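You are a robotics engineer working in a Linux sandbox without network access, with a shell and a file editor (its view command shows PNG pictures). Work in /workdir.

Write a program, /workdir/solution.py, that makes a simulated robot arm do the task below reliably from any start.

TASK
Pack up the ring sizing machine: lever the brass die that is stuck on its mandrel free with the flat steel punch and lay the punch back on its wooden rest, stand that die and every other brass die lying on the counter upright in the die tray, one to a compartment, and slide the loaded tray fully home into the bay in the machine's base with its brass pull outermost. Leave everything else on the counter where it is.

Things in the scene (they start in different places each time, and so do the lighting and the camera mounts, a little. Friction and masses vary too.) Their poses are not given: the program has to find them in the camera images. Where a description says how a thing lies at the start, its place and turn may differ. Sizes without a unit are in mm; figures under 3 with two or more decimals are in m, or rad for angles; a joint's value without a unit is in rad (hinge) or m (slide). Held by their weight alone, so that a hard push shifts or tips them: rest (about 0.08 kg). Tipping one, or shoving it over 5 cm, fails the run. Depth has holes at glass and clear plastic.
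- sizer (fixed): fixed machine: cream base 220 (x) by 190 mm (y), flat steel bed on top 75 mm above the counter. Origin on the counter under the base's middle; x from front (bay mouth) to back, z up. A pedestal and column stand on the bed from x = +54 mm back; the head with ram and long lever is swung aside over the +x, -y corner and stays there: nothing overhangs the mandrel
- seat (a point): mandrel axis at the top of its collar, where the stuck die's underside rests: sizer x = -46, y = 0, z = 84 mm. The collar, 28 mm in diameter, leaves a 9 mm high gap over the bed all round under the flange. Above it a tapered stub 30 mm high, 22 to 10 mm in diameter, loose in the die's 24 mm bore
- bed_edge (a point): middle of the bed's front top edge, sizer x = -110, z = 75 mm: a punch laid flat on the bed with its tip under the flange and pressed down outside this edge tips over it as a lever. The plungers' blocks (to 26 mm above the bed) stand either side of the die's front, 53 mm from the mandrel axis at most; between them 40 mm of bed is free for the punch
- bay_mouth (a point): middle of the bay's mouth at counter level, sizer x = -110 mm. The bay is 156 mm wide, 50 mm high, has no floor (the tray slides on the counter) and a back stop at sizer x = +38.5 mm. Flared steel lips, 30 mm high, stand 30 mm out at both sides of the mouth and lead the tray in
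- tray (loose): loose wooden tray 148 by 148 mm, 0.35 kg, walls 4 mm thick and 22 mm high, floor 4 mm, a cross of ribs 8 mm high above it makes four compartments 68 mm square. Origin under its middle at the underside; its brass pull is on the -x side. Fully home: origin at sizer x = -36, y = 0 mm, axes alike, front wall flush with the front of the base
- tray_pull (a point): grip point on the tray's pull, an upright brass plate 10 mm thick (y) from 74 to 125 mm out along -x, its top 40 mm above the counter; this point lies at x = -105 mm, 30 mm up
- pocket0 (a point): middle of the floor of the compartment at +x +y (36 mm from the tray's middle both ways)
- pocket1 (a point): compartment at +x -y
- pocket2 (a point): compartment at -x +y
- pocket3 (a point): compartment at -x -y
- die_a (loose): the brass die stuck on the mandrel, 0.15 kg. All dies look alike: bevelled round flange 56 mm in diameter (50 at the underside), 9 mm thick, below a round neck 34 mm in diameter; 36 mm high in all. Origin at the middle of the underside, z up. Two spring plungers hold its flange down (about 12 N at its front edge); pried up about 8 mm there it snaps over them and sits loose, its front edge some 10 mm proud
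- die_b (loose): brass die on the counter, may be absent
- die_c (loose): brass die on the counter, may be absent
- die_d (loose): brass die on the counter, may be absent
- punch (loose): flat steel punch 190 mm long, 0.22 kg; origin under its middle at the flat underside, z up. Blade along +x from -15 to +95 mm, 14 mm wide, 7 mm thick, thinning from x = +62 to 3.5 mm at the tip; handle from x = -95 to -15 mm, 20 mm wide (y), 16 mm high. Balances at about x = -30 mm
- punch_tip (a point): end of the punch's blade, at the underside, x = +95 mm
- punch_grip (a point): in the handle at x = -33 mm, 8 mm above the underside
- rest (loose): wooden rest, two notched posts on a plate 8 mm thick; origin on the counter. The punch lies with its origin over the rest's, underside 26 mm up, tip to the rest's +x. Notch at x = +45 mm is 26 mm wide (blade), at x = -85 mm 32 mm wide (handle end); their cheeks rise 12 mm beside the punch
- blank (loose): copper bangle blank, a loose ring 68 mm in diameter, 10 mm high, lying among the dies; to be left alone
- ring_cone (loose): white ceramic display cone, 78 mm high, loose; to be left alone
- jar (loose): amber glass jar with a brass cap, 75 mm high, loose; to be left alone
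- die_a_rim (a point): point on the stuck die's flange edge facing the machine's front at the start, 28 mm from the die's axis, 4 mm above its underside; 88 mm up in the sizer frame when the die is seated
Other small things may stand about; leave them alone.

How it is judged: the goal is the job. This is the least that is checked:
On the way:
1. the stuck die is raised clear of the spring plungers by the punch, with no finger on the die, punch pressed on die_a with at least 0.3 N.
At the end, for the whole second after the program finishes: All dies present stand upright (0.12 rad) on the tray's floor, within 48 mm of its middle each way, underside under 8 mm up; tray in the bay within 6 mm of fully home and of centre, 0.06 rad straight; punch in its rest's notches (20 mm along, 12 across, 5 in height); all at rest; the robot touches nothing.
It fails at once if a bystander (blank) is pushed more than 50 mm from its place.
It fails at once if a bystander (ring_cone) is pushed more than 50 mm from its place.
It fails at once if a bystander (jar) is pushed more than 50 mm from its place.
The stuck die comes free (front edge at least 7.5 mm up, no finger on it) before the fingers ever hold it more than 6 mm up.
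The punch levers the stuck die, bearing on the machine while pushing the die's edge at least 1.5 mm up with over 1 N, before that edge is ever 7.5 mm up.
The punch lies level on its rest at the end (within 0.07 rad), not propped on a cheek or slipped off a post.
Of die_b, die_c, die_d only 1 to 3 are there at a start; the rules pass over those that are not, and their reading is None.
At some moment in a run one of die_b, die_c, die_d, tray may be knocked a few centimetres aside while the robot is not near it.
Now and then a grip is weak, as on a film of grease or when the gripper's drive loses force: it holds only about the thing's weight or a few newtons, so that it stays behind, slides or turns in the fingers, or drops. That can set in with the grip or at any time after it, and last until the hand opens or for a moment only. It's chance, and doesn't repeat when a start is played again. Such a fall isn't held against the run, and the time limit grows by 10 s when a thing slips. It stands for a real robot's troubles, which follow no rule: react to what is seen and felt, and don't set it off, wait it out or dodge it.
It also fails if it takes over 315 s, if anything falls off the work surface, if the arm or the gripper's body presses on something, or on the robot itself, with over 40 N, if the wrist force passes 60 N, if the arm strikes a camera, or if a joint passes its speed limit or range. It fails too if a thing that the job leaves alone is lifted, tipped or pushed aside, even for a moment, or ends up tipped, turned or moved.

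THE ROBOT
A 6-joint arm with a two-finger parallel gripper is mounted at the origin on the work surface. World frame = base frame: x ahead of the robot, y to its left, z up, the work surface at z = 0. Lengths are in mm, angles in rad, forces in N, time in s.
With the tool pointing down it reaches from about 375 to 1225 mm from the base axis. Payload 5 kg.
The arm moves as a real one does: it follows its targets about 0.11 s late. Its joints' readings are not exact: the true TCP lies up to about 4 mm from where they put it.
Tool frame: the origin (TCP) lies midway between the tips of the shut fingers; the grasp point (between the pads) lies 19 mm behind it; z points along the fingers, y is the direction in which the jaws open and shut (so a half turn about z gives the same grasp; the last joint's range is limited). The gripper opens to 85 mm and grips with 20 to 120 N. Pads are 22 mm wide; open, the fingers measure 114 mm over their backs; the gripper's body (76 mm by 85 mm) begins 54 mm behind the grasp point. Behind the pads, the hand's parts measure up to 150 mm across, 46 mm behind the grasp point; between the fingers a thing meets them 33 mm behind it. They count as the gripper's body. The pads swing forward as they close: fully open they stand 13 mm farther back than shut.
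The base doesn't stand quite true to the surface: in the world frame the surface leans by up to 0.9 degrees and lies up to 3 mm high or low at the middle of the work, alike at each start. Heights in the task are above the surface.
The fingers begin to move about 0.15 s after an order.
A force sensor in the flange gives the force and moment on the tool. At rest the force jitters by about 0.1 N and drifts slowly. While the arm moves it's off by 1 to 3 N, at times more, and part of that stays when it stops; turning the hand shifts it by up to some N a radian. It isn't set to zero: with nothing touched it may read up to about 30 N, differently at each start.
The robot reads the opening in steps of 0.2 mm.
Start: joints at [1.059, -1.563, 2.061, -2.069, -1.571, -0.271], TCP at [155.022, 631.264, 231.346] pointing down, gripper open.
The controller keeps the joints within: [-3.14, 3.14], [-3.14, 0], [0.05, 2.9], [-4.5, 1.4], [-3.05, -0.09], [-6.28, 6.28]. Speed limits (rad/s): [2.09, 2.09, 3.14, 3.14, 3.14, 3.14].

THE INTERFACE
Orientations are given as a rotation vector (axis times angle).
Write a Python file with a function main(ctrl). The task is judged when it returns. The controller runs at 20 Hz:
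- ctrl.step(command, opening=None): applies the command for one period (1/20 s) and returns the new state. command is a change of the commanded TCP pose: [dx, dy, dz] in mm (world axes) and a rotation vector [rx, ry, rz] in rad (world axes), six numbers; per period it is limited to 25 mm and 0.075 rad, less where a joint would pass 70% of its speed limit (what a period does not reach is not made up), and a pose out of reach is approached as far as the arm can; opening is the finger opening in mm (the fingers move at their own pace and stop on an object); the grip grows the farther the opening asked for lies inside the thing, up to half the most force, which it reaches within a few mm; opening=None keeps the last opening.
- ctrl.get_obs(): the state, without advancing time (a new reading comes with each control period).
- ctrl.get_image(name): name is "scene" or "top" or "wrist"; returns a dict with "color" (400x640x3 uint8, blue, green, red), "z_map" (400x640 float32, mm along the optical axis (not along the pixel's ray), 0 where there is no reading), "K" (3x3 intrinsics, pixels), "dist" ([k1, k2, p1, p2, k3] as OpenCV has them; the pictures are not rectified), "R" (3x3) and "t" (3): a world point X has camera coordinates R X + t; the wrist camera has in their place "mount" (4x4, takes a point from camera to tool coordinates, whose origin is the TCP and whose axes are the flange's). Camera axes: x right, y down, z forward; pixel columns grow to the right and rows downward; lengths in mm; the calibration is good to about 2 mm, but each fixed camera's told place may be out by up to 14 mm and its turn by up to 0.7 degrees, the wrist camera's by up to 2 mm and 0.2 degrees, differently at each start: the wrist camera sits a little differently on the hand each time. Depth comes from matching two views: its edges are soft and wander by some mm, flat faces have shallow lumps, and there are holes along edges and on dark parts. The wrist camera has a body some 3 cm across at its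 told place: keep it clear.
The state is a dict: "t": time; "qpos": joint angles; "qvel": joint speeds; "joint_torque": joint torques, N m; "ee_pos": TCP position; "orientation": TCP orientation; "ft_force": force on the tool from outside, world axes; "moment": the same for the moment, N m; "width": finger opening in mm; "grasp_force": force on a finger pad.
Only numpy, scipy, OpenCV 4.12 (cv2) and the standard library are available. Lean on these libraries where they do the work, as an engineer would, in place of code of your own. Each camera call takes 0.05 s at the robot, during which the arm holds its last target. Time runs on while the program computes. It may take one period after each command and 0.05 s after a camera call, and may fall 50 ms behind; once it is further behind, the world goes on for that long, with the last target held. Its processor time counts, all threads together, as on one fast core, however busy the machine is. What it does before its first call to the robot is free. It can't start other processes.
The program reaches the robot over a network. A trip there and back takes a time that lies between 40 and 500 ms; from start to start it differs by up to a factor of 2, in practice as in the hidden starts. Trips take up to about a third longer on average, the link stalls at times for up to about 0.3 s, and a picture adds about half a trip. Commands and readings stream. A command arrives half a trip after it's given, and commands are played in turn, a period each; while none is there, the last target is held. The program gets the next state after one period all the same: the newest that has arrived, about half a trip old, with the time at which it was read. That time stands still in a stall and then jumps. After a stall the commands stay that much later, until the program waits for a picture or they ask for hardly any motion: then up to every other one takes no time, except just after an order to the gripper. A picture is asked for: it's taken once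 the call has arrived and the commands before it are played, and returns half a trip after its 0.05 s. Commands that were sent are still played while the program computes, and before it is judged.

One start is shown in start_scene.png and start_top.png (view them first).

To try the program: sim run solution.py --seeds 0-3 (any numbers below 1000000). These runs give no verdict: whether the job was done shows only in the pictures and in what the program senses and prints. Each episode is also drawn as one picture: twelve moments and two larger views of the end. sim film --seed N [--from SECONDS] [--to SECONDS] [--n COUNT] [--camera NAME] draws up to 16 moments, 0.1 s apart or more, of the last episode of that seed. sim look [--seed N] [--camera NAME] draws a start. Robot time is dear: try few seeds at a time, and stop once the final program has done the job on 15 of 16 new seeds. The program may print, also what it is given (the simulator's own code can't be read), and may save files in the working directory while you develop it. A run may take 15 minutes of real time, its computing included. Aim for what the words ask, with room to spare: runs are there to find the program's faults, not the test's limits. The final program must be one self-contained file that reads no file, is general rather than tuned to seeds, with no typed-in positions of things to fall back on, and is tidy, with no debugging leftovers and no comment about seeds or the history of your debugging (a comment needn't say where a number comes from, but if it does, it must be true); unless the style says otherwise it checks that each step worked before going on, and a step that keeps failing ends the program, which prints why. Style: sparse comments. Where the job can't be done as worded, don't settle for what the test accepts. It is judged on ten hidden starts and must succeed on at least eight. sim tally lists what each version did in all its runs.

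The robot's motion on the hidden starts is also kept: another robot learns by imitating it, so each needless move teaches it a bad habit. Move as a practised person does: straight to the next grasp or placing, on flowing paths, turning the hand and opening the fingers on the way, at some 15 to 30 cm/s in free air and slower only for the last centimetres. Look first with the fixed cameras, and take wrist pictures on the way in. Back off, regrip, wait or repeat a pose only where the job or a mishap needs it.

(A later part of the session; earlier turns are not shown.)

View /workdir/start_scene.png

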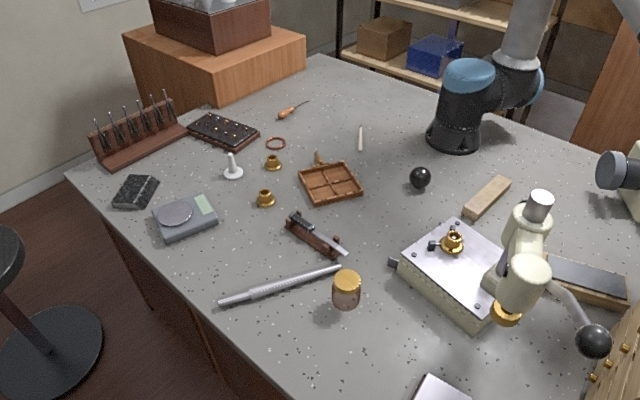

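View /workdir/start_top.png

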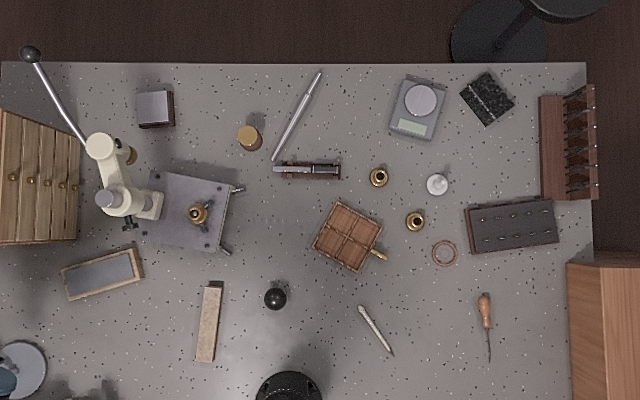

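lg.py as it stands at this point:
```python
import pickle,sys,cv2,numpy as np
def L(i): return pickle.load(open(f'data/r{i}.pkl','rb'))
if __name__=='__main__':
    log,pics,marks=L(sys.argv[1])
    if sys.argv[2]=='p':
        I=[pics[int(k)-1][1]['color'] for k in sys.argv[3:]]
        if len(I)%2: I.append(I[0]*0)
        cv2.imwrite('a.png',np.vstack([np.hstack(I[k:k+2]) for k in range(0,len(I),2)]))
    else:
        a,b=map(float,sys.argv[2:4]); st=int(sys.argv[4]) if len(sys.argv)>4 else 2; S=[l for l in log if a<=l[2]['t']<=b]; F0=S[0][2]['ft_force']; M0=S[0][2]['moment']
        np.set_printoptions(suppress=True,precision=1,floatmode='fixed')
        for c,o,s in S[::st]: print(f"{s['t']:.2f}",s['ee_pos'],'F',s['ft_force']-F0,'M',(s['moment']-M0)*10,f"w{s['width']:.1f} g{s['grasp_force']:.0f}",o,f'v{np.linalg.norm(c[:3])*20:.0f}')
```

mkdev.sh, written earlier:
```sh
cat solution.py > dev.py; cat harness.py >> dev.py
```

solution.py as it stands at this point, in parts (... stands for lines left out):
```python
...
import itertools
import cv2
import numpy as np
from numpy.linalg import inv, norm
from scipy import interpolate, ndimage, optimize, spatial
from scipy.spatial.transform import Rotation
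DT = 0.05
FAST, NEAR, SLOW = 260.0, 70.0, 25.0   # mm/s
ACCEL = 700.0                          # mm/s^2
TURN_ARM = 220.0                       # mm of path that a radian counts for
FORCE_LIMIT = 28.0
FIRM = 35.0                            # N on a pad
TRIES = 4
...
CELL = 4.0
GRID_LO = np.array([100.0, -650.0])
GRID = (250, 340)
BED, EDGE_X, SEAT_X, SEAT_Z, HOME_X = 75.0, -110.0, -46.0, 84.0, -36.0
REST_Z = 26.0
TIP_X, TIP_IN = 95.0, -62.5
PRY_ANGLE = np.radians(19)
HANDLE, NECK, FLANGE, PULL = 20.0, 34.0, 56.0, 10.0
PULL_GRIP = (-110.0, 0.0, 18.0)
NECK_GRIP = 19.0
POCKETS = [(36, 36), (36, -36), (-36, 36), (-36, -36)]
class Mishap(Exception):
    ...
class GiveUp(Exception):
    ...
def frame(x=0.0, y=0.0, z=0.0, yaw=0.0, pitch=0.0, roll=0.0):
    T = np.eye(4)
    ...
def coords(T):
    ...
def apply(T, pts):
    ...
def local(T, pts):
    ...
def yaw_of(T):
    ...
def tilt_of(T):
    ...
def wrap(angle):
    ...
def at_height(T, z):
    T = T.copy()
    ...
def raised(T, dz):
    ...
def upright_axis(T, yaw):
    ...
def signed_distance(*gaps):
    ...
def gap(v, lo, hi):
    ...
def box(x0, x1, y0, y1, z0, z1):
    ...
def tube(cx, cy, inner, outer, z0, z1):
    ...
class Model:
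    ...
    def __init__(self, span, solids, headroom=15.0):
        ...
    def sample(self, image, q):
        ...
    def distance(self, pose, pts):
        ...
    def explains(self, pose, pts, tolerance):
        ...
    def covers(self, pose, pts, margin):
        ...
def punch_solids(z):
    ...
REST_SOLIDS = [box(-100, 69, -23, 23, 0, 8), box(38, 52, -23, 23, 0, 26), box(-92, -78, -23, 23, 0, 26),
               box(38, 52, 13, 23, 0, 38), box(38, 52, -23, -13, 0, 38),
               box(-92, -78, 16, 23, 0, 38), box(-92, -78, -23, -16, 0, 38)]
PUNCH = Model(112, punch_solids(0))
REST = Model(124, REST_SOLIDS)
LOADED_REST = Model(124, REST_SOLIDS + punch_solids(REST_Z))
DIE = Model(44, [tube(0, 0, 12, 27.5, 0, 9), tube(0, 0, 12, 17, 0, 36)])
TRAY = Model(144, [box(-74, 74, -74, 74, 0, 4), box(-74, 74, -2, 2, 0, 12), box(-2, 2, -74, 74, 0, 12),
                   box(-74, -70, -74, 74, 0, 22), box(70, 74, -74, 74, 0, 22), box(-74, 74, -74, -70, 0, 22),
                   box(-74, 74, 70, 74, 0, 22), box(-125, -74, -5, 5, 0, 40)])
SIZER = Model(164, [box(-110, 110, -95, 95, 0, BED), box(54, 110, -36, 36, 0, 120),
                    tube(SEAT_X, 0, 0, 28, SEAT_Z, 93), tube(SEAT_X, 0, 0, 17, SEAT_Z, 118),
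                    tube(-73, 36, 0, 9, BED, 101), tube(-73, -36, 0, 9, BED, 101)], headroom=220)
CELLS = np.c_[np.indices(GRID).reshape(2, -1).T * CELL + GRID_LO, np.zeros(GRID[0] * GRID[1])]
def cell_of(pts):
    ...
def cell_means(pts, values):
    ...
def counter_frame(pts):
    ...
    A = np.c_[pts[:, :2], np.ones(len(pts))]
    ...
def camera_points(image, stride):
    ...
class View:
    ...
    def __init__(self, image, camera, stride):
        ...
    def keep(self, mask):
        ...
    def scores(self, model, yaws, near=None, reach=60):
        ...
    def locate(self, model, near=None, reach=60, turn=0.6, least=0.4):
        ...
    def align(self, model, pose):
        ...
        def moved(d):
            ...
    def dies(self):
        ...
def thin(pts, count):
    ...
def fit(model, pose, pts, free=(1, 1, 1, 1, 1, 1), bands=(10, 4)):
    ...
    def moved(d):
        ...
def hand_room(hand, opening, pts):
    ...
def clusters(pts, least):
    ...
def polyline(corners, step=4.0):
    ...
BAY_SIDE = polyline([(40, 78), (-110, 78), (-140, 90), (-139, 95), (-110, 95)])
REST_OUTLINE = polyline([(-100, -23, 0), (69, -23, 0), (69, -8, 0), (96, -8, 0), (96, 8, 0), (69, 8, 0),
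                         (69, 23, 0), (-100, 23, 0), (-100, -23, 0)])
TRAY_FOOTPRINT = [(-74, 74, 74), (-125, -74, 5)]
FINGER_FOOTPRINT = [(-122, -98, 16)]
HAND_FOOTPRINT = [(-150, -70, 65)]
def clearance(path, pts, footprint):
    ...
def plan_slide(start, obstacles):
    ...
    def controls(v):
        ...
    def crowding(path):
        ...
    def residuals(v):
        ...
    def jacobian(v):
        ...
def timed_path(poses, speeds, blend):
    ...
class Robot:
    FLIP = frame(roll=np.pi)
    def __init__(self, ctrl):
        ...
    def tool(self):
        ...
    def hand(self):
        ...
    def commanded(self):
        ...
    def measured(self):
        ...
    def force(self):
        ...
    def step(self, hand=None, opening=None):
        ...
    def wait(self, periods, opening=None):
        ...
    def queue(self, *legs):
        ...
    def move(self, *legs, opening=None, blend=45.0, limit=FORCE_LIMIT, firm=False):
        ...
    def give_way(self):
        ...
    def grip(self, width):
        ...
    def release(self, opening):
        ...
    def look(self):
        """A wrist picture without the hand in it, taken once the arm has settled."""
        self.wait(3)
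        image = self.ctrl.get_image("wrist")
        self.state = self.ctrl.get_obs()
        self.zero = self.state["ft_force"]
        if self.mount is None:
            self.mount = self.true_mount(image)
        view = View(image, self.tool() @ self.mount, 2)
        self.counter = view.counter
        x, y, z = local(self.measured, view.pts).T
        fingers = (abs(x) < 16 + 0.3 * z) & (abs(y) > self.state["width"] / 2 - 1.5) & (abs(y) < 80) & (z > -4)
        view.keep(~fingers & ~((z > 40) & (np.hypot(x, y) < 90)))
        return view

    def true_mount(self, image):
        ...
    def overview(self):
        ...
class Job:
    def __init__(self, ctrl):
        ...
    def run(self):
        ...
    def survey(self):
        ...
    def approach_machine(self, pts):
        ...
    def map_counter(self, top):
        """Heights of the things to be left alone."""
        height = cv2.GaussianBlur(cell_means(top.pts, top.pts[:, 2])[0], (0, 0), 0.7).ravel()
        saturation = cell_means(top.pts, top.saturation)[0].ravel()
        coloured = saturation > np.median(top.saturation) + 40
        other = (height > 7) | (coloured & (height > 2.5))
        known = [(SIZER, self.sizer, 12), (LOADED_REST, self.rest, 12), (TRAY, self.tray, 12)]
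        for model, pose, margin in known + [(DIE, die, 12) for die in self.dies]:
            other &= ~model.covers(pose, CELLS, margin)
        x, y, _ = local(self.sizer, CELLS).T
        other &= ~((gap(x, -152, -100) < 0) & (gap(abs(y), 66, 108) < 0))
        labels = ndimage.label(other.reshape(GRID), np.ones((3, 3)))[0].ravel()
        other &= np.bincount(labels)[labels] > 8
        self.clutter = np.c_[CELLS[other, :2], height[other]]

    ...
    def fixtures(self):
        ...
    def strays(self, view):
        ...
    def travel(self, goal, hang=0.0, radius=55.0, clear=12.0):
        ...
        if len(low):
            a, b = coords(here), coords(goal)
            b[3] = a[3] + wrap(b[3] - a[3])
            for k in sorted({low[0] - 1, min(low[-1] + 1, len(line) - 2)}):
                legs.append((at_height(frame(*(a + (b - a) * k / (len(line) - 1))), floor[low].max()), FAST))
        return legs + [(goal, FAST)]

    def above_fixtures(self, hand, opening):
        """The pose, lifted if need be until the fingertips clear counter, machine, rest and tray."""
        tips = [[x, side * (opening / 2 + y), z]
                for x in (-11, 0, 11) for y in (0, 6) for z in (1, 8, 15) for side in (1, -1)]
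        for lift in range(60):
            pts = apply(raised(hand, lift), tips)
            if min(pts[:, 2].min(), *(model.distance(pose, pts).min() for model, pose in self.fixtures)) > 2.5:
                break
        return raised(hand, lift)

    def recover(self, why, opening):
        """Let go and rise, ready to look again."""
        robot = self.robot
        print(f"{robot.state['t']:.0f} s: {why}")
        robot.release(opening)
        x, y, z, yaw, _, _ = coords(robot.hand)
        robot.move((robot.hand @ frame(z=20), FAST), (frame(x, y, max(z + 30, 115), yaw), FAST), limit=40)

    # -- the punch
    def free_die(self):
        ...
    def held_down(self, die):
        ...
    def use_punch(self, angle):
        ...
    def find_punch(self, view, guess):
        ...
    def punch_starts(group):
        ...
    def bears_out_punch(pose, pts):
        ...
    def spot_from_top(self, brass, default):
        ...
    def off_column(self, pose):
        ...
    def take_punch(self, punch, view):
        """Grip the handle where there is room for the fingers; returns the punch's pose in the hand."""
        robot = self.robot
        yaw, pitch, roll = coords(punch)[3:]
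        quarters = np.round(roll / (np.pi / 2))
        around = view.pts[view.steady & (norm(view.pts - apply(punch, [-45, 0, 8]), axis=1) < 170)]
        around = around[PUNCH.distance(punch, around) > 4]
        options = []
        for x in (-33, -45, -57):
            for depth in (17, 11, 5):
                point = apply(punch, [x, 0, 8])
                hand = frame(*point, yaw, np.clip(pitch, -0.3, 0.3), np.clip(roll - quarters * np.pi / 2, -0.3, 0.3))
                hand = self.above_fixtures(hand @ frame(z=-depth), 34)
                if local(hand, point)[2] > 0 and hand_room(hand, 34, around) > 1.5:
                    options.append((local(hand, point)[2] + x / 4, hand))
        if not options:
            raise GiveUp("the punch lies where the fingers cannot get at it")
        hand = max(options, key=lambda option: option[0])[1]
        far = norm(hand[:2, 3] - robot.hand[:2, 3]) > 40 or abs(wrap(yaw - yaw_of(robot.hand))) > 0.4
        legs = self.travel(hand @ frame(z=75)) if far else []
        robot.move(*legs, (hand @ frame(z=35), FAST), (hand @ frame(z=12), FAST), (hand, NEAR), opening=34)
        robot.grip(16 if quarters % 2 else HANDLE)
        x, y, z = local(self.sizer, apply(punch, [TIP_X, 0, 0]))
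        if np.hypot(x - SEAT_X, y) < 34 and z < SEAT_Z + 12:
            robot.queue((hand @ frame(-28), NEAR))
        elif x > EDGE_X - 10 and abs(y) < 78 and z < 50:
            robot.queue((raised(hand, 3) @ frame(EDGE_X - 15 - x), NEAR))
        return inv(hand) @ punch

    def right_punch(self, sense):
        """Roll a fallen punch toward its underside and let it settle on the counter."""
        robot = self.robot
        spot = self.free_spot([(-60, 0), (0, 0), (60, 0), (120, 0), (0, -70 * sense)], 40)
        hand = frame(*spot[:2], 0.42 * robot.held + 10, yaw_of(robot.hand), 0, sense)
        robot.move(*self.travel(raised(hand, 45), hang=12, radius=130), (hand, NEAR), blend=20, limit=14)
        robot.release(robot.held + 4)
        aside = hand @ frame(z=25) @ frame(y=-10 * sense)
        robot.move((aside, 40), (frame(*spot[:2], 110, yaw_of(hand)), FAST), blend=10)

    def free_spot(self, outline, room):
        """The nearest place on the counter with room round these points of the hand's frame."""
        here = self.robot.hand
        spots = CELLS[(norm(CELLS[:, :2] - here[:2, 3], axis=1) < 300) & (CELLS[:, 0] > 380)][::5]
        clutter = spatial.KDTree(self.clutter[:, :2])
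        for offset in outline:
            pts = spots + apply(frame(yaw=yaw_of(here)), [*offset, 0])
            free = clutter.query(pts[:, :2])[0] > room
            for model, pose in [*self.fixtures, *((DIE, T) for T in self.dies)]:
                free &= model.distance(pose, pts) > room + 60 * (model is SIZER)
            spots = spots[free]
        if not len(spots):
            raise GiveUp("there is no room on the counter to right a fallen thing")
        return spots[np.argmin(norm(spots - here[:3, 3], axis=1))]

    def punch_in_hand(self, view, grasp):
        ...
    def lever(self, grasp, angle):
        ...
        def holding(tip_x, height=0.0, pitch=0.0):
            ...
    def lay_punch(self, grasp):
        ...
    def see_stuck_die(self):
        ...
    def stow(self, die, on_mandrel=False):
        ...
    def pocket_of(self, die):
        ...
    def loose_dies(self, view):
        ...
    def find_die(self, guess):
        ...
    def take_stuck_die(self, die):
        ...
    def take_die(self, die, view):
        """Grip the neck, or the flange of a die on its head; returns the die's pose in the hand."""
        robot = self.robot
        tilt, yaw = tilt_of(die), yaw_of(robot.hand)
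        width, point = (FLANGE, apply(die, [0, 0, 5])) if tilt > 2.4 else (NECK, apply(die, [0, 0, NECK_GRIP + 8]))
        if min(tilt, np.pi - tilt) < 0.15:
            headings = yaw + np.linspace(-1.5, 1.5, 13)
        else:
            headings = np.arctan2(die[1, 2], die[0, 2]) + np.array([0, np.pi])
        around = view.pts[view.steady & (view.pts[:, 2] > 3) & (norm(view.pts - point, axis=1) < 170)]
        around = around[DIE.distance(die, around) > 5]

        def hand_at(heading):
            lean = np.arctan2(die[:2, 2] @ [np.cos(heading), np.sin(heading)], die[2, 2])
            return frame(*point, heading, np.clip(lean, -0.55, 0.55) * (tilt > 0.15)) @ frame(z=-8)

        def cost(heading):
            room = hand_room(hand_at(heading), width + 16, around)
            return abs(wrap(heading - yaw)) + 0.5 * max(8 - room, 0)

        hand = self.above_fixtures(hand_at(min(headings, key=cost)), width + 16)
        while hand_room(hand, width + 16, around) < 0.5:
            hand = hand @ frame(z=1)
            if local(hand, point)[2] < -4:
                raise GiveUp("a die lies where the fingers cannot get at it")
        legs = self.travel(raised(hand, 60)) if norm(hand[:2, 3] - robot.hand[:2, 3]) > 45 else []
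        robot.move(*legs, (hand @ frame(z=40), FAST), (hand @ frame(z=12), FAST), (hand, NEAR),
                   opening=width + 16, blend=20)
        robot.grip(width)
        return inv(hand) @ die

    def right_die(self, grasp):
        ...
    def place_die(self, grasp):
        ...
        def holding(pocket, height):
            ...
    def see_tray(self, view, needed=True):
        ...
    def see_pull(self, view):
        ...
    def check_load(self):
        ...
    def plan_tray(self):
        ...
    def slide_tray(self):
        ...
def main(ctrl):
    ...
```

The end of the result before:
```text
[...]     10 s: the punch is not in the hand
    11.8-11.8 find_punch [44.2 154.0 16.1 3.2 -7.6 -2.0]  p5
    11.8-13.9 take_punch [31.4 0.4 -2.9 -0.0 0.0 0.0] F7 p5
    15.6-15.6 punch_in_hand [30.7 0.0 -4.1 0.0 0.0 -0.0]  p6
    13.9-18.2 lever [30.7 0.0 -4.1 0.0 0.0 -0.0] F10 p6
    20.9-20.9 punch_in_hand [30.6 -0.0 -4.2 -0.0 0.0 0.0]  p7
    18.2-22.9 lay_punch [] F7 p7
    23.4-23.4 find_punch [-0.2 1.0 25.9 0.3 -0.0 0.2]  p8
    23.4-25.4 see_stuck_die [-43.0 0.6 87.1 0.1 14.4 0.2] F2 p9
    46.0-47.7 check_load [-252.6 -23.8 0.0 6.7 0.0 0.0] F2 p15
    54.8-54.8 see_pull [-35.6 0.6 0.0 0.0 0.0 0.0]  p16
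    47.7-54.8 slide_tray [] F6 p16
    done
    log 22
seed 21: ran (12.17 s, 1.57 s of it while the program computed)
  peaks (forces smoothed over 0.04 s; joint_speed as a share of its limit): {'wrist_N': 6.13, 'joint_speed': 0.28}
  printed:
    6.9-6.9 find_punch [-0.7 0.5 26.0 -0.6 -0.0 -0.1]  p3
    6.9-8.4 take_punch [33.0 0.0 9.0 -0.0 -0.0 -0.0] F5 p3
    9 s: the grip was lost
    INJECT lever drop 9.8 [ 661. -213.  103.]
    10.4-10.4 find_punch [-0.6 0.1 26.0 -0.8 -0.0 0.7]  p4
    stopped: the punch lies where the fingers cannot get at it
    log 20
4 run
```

```bash
cd /workdir; python3 lg.py 21 21.5 25.4 3; sim film --seed 18 --from 19 --to 25 --n 8
```

View /workdir/pics/part_2_18.png

```text
21.53 [903.2 -26.7  55.4] F [0.0 0.0 0.0] M [0.0 0.0 0.0] w18.0 g60 None v70
21.68 [903.6 -26.5  45.0] F [-0.3  0.1 -0.8] M [ 0.1 -0.0  0.1] w18.0 g60 None v67
21.83 [903.7 -26.4  34.6] F [ 0.2 -0.3 -1.1] M [0.0 0.1 0.2] w18.0 g60 None v11
21.98 [903.7 -26.2  25.8] F [ 0.0  0.2 -1.9] M [-0.2  0.7  0.1] w18.0 g60 24.0 v0
22.13 [903.7 -26.2  22.7] F [ 0.2 -0.2 -0.6] M [-0.1  0.1  0.3] w18.0 g60 24.0 v0
22.28 [903.8 -26.2  22.7] F [ 0.2 -0.2  1.2] M [ 2.8 -4.7  0.1] w24.0 g0 None v6
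22.43 [903.8 -26.2  22.8] F [-0.0 -0.4  1.5] M [ 2.7 -4.5  0.1] w24.0 g0 None v40
22.57 [902.8 -26.8  23.1] F [0.4 0.1 1.3] M [ 2.9 -4.7  0.0] w24.0 g0 None v40
22.73 [898.7 -27.8  25.0] F [17.7 16.6 21.0] M [ 39.6 -56.8  10.7] w24.0 g0 None v214
22.89 [894.6 -31.6  27.9] F [-6.7 -0.1 37.8] M [ 22.3 -40.9   3.6] w24.0 g0 None v0
23.04 [900.0 -28.1  25.6] F [3.4 4.7 8.4] M [ 13.1 -17.8   4.0] w24.0 g0 None v0
23.18 [900.3 -27.3  24.7] F [2.7 4.1 8.1] M [ 13.0 -17.6   3.8] w24.0 g0 50 v0
23.33 [900.4 -27.3  24.6] F [3.1 4.3 7.7] M [ 13.5 -17.7   4.1] w24.0 g0 50 v0
23.48 [900.5 -27.1  24.9] F [ 9.5 15.6 17.3] M [ 35.2 -39.8  13.8] w28.6 g0 50 v0
23.62 [901.3 -27.1  26.6] F [ 5.9  9.3 30.6] M [ 31.2 -50.8   7.9] w49.5 g0 None v0
23.79 [901.5 -27.1  27.0] F [ 2.5  0.6 16.4] M [ 12.7 -26.6  -0.1] w50.0 g0 None v0
23.93 [901.6 -26.7  27.0] F [ 1.0  0.5 13.6] M [ 10.2 -21.5   0.2] w50.0 g0 None v0
picture: /workdir/pics/part_2_18.png
```

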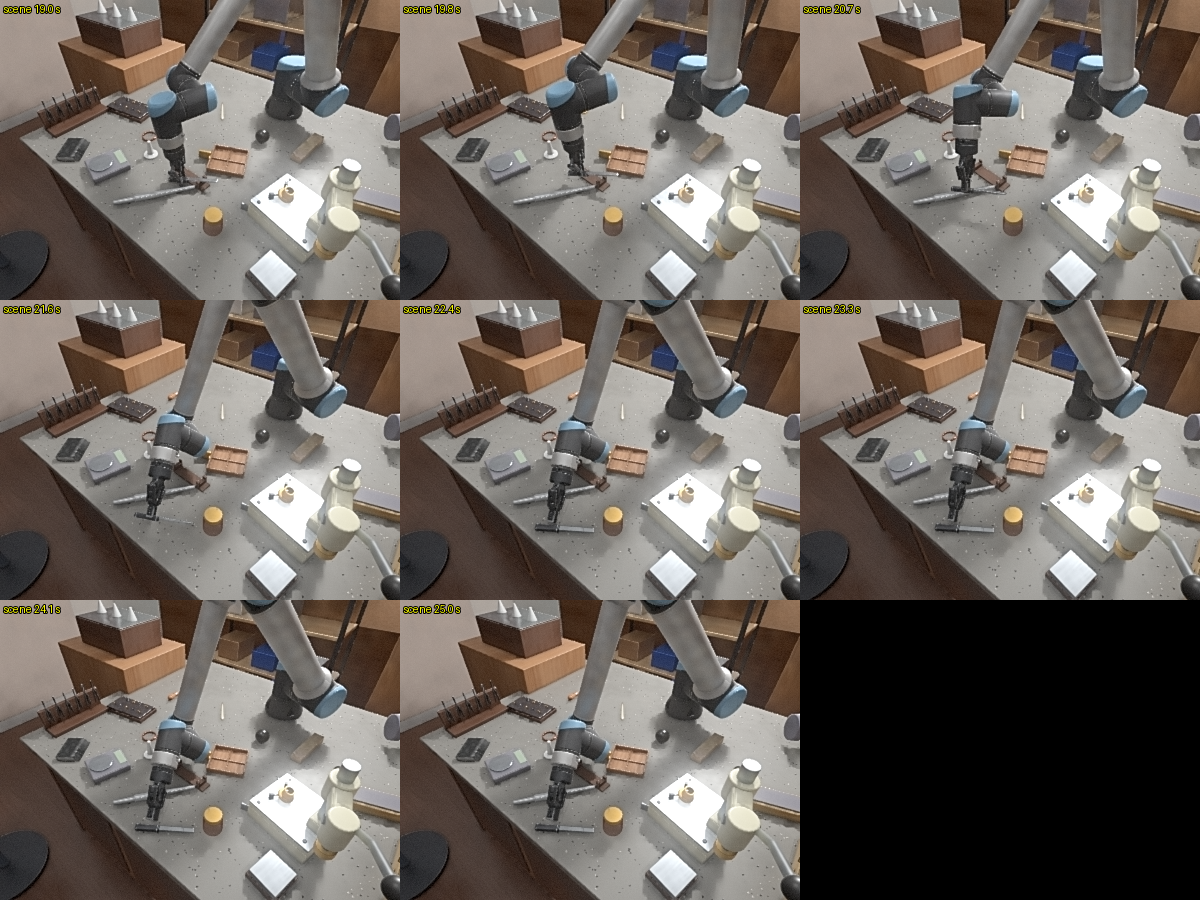

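```bash
cd /workdir; python3 - <<'E'
s=open('solution.py').read()
def rep(a,b,n=1):
    global s
    assert s.count(a)>=1,a
    s=s.replace(a,b)
def between(a,b,new):
    global s
    i=s.index(a); j=s.index(b,i); s=s[:i]+new+s[j:]
between("        robot.release(robot.held + 4)","    def free_spot",'''        # Only the upper finger moves away, so that the punch slides off the lower one.
        width, robot.held = robot.held, None
        for shift in range(9):
            robot.step(hand @ frame(y=shift * sense), width + 2 * shift)
        robot.wait(3)
        robot.move((robot.hand @ frame(z=30), 40), (frame(*spot[:2], 110, yaw_of(hand)), FAST), blend=10)

''')
rep("spots = CELLS[(norm(CELLS[:, :2] - here[:2, 3], axis=1) < 300) & (CELLS[:, 0] > 380)][::5]","spots = CELLS[self.inland & (norm(CELLS[:, :2] - here[:2, 3], axis=1) < 350) & (CELLS[:, 0] > 380)][::5]")
rep('''        height = cv2.GaussianBlur(cell_means(top.pts, top.pts[:, 2])[0], (0, 0), 0.7).ravel()
''','''        height, seen = cell_means(top.pts, top.pts[:, 2])
        height = cv2.GaussianBlur(height, (0, 0), 0.7).ravel()
        counter = ndimage.binary_fill_holes(ndimage.binary_closing(seen, iterations=3))
        self.inland = ndimage.distance_transform_edt(counter).ravel() * CELL > 150
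''')
rep('"""Heights of the things to be left alone."""','"""Note the things to be left alone, and the part of the counter well away from its edges."""')
rep("(abs(y) > self.state[\"width\"] / 2 - 1.5) & (abs(y) < 80) & (z > -4)","(abs(y) > self.state[\"width\"] / 2 - 2.5) & (abs(y) < 80) & (z > -4)")
rep("around = view.pts[view.steady & (norm(view.pts - apply(punch, [-45, 0, 8]), axis=1) < 170)]\n        around = around[PUNCH.distance(punch, around) > 4]","around = self.surroundings(view, PUNCH, punch)")
rep("        around = view.pts[view.steady & (view.pts[:, 2] > 3) & (norm(view.pts - point, axis=1) < 170)]\n        around = around[DIE.distance(die, around) > 5]\n","        around = self.surroundings(view, DIE, die)\n")
rep('''    def above_fixtures(''','''    def surroundings(self, view, model, pose):
        """What stands round a body that is to be gripped."""
        pts = view.pts[view.steady & (view.pts[:, 2] > 3) & (norm(view.pts - pose[:3, 3], axis=1) < 200)]
        x, y, z = local(self.robot.measured, pts).T
        return pts[(model.distance(pose, pts) > 5) & ((z < -10) | (np.hypot(x, y) > 90))]

    def above_fixtures(''')
between("        for x in (-33, -45, -57):","        if not options:",'''        for x, depth, opening in itertools.product((-33, -45, -57), (17, 11, 5, -2), (34, 28)):
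            point = apply(punch, [x, 0, 8])
            hand = frame(*point, yaw, np.clip(pitch, -0.3, 0.3), np.clip(roll - quarters * np.pi / 2, -0.3, 0.3))
            hand = self.above_fixtures(hand @ frame(z=-depth), opening)
            depth = local(hand, point)[2]
            if depth > -3.5 and hand_room(hand, opening, around) > 1:
                options.append((min(depth, 6) + depth / 4 + x / 5 + opening / 3, hand, opening))
''')
rep("        hand = max(options, key=lambda option: option[0])[1]\n","        _, hand, opening = max(options, key=lambda option: option[0])\n")
rep("(hand @ frame(z=12), FAST), (hand, NEAR), opening=34)","(hand @ frame(z=12), FAST), (hand, NEAR), opening=opening)")
rep("FAST), limit=40)\n\n    # -- the punch","FAST), limit=np.inf)\n\n    # -- the punch")
open('solution.py','w').write(s)
E
sh mkdev.sh; sim run dev.py --seeds 18-19 > o.txt;sim run dev.py --seeds 21-24 >> o.txt; grep -vE "place_die|take_die|find_die|drawn|survey" o.txt
```

```text
seed 18: ran (70.87 s, 4.7 s of it while the program computed)
  peaks (forces smoothed over 0.04 s; joint_speed as a share of its limit): {'wrist_N': 9.39, 'joint_speed': 0.46}
  printed:
    6.7-6.7 find_punch [-1.0 0.3 25.8 -0.5 -0.1 -0.7]  p3
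    6.7-8.1 take_punch [33.0 0.0 9.0 -0.0 0.0 0.0] F13 p3
    10.4-10.4 punch_in_hand [33.1 0.0 8.6 -0.0 0.1 0.0]  p4
    8.1-13.1 lever [33.1 0.0 8.6 -0.0 0.1 0.0] F7 p4
    INJECT lay_punch drop 14.7 [590.  28. 101.]
    15 s: the grip was lost
    16.8-16.8 find_punch [12.9 -3.0 31.2 16.9 -5.0 -177.8]  p5
    16.8-18.9 take_punch [32.4 -0.3 18.0 0.0 0.0 180.0] F3 p5
    18.9-24.2 right_punch [] F7 p5
    24.7-24.7 find_punch [-177.7 141.5 15.9 14.4 -0.1 -179.6]  p6
    24.7-26.6 take_punch [33.0 -0.1 14.0 -0.0 0.0 180.0] F6 p6
    26.6-31.6 right_punch [] F10 p6
    32.1-32.1 find_punch [-182.8 149.5 15.9 11.3 -0.1 177.9]  p7
    32.1-34.0 take_punch [33.0 0.4 13.0 -0.0 0.0 180.0] F7 p7
    34.0-39.1 right_punch [] F10 p7
    39.5-39.5 find_punch [-186.3 138.7 15.9 13.1 -0.1 -179.1]  p8
    39.5-41.4 take_punch [33.0 -0.2 14.0 0.0 0.0 180.0] F12 p8
    41.4-46.4 right_punch [] F9 p8
    46.8-46.8 find_punch [-185.1 148.2 15.9 9.9 -0.1 179.9]  p9
    46.8-48.7 take_punch [33.0 0.0 14.0 0.0 0.0 180.0] F16 p9
    48.7-53.7 right_punch [] F11 p9
    54.1-54.1 find_punch [-182.3 135.5 15.9 12.4 -0.1 179.8]  p10
    54.1-56.1 take_punch [33.0 0.0 14.0 0.0 0.0 180.0] F11 p10
    56.1-61.2 right_punch [] F9 p10
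    61.6-61.6 find_punch [-180.1 125.6 16.0 15.1 -0.1 179.7]  p11
    61.6-63.5 take_punch [33.0 0.1 14.0 -0.0 0.0 180.0] F6 p11
    63.5-68.6 right_punch [] F9 p11
    69.0-69.0 find_punch [-183.1 118.9 15.9 17.6 -0.1 178.6]  p12
    stopped: the punch keeps getting away
    log 24
seed 19: ran (12.54 s, 1.63 s of it while the program computed)
  peaks (forces smoothed over 0.04 s; joint_speed as a share of its limit): {'wrist_N': 6.08, 'joint_speed': 0.25}
  printed:
    6.6-6.6 find_punch [-0.7 0.2 25.9 0.3 -0.1 0.6]  p3
    6.6-8.0 take_punch [33.0 0.0 9.0 -0.0 0.0 0.0] F2 p3
    INJECT lever drop 8.8 [648. -75.  85.]
    9 s: the grip was lost
    10.7-10.7 find_punch [40.9 33.9 0.0 0.7 -0.2 0.7]  p4
    stopped: the punch lies where the fingers cannot get at it
    log 23
2 run
seed 21: ran (42.66 s, 5.09 s of it while the program computed)
  peaks (forces smoothed over 0.04 s; joint_speed as a share of its limit): {'wrist_N': 42.67, 'joint_speed': 0.61}
  printed:
    6.9-6.9 find_punch [-0.2 -0.4 26.0 0.0 -0.0 0.6]  p3
    6.9-8.3 take_punch [33.0 0.0 9.0 -0.0 0.0 0.0] F2 p3
    INJECT lever drop 9.8 [ 584. -127.  100.]
    10.7-10.7 punch_in_hand [24.8 -0.0 -57.0 0.0 -21.3 -0.0]  p4
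    11 s: the grip was lost
    12.5-12.5 find_punch [134.4 89.1 28.5 7.2 -0.9 179.6]  p5
    12.5-14.6 take_punch [32.8 0.1 14.0 0.0 0.0 180.0] F22 p5
    14.6-20.0 right_punch [] F18 p5
    20.3-20.3 find_punch [38.6 225.2 32.6 10.6 3.5 179.7]  p6
    22 s: the grip did not take
    24.0-24.0 find_punch [40.0 224.5 32.5 10.0 3.4 -180.0]  p7
    26 s: the grip did not take
    27.5-27.5 find_punch [40.6 225.4 32.4 10.3 3.4 -179.5]  p8
    29 s: the grip did not take
    30.6-30.6 find_punch [23.0 211.2 33.5 11.3 3.6 -179.5]  p9
    32 s: the grip did not take
    34.0-34.0 find_punch [43.7 215.4 32.3 10.3 3.4 179.6]  p10
    36 s: the grip did not take
    37.5-37.5 find_punch [41.7 216.1 32.4 11.0 3.5 178.3]  p11
    39 s: the grip did not take
    40.9-40.9 find_punch [35.1 214.3 32.8 11.1 3.6 179.6]  p12
    stopped: the punch keeps getting away
    log 26
seed 22: stopped at 20.97 s: the arm or the gripper's body pressed on something with over 40 N (20.97 s, 1.53 s of it while the program computed)
  peaks (forces smoothed over 0.04 s; joint_speed as a share of its limit): {'wrist_N': 9.53, 'joint_speed': 0.51}
  printed:
    6.7-6.7 find_punch [-1.0 0.3 25.9 0.2 0.0 0.3]  p3
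    6.7-8.3 take_punch [33.0 0.0 9.0 0.0 0.0 -0.0] F11 p3
    10.5-10.5 punch_in_hand [34.0 0.0 9.1 -0.0 0.1 -0.0]  p4
    8.3-13.2 lever [34.0 0.0 9.1 -0.0 0.1 -0.0] F6 p4
    INJECT lay_punch drop 14.9 [606. -13.  98.]
    16 s: the grip was lost
    16.9-16.9 find_punch [14.1 0.1 35.4 3.9 4.0 179.4]  p5
    16.9-18.8 take_punch [33.0 0.0 25.0 0.0 0.0 180.0] F4 p5
    log 25
seed 23: ran (67.62 s, 3.1 s of it while the program computed)
  peaks (forces smoothed over 0.04 s; joint_speed as a share of its limit): {'wrist_N': 27.13, 'joint_speed': 0.29}
  printed:
    6.2-6.2 find_punch [-0.6 0.6 26.1 -0.6 -0.1 -0.6]  p3
    6.2-7.8 take_punch [33.0 0.0 9.0 0.0 0.0 0.0] F3 p3
    10.2-10.2 punch_in_hand [32.9 -0.0 8.6 -0.0 0.0 -0.0]  p4
    7.8-12.8 lever [32.9 -0.0 8.6 -0.0 0.0 -0.0] F7 p4
    INJECT lay_punch drop 14.0 [507. 114.  80.]
    15 s: the grip was lost
    15.9-15.9 find_punch [83.1 138.3 11.8 -8.6 6.9 -1.0]  p5
    15.9-18.4 take_punch [33.0 -0.0 9.0 -0.0 0.0 0.0] F5 p5
    20 s: the hand met resistance
    21.5-21.5 find_punch [63.2 106.0 12.8 -6.6 7.5 -0.2]  p6
    21.5-23.1 take_punch [33.0 0.0 9.0 0.0 0.0 -0.0] F4 p6
    24.8-24.8 punch_in_hand [34.8 0.0 8.6 -0.0 0.0 -0.0]  p7
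    23.1-26.9 lay_punch [] F9 p7
    27.3-27.3 find_punch [0.1 0.1 26.0 -0.2 -0.1 1.0]  p8
    27.3-29.5 see_stuck_die [-44.3 0.5 87.3 0.1 14.3 0.3] F2 p9
    56.4-58.0 check_load [-441.0 -75.8 0.0 -8.7 0.0 0.0] F3 p17
    66.2-66.2 see_pull [-36.2 -2.4 0.0 -0.9 0.0 0.0]  p18
    58.0-66.2 slide_tray [] F21 p18
    done
    log 28
seed 24: ran (48.43 s, 2.01 s of it while the program computed)
  peaks (forces smoothed over 0.04 s; joint_speed as a share of its limit): {'wrist_N': 12.38, 'joint_speed': 0.33}
  printed:
    6.4-6.4 find_punch [-0.5 0.1 25.9 -0.6 -0.1 -0.1]  p3
    6.4-7.8 take_punch [33.0 0.0 9.0 0.0 0.0 -0.0] F3 p3
    9.9-9.9 punch_in_hand [32.7 0.0 8.4 0.0 0.1 0.0]  p4
    7.8-12.7 lever [32.7 0.0 8.4 0.0 0.1 0.0] F7 p4
    INJECT lay_punch drop 13.7 [466.   7.  77.]
    14 s: the grip was lost
    15.6-15.6 find_punch [67.7 127.0 11.4 -5.5 6.7 0.6]  p5
    15.6-17.9 take_punch [33.0 0.0 9.0 -0.0 0.0 -0.0] F13 p5
    19.7-19.7 punch_in_hand [33.3 0.0 8.0 0.0 0.0 -0.0]  p6
    17.9-21.9 lay_punch [] F10 p6
    22.5-22.5 find_punch [0.3 -0.0 26.0 -0.5 -0.2 0.8]  p7
    22.5-24.6 see_stuck_die [-44.8 0.5 87.1 0.2 14.4 0.7] F3 p8
    37.8-39.2 check_load [-375.3 -31.1 0.0 -8.9 0.0 0.0] F2 p12
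    47.0-47.0 see_pull [-35.4 0.5 0.0 0.0 0.0 0.0]  p13
    39.2-47.0 slide_tray [] F8 p13
    done
    log 27
4 run
```

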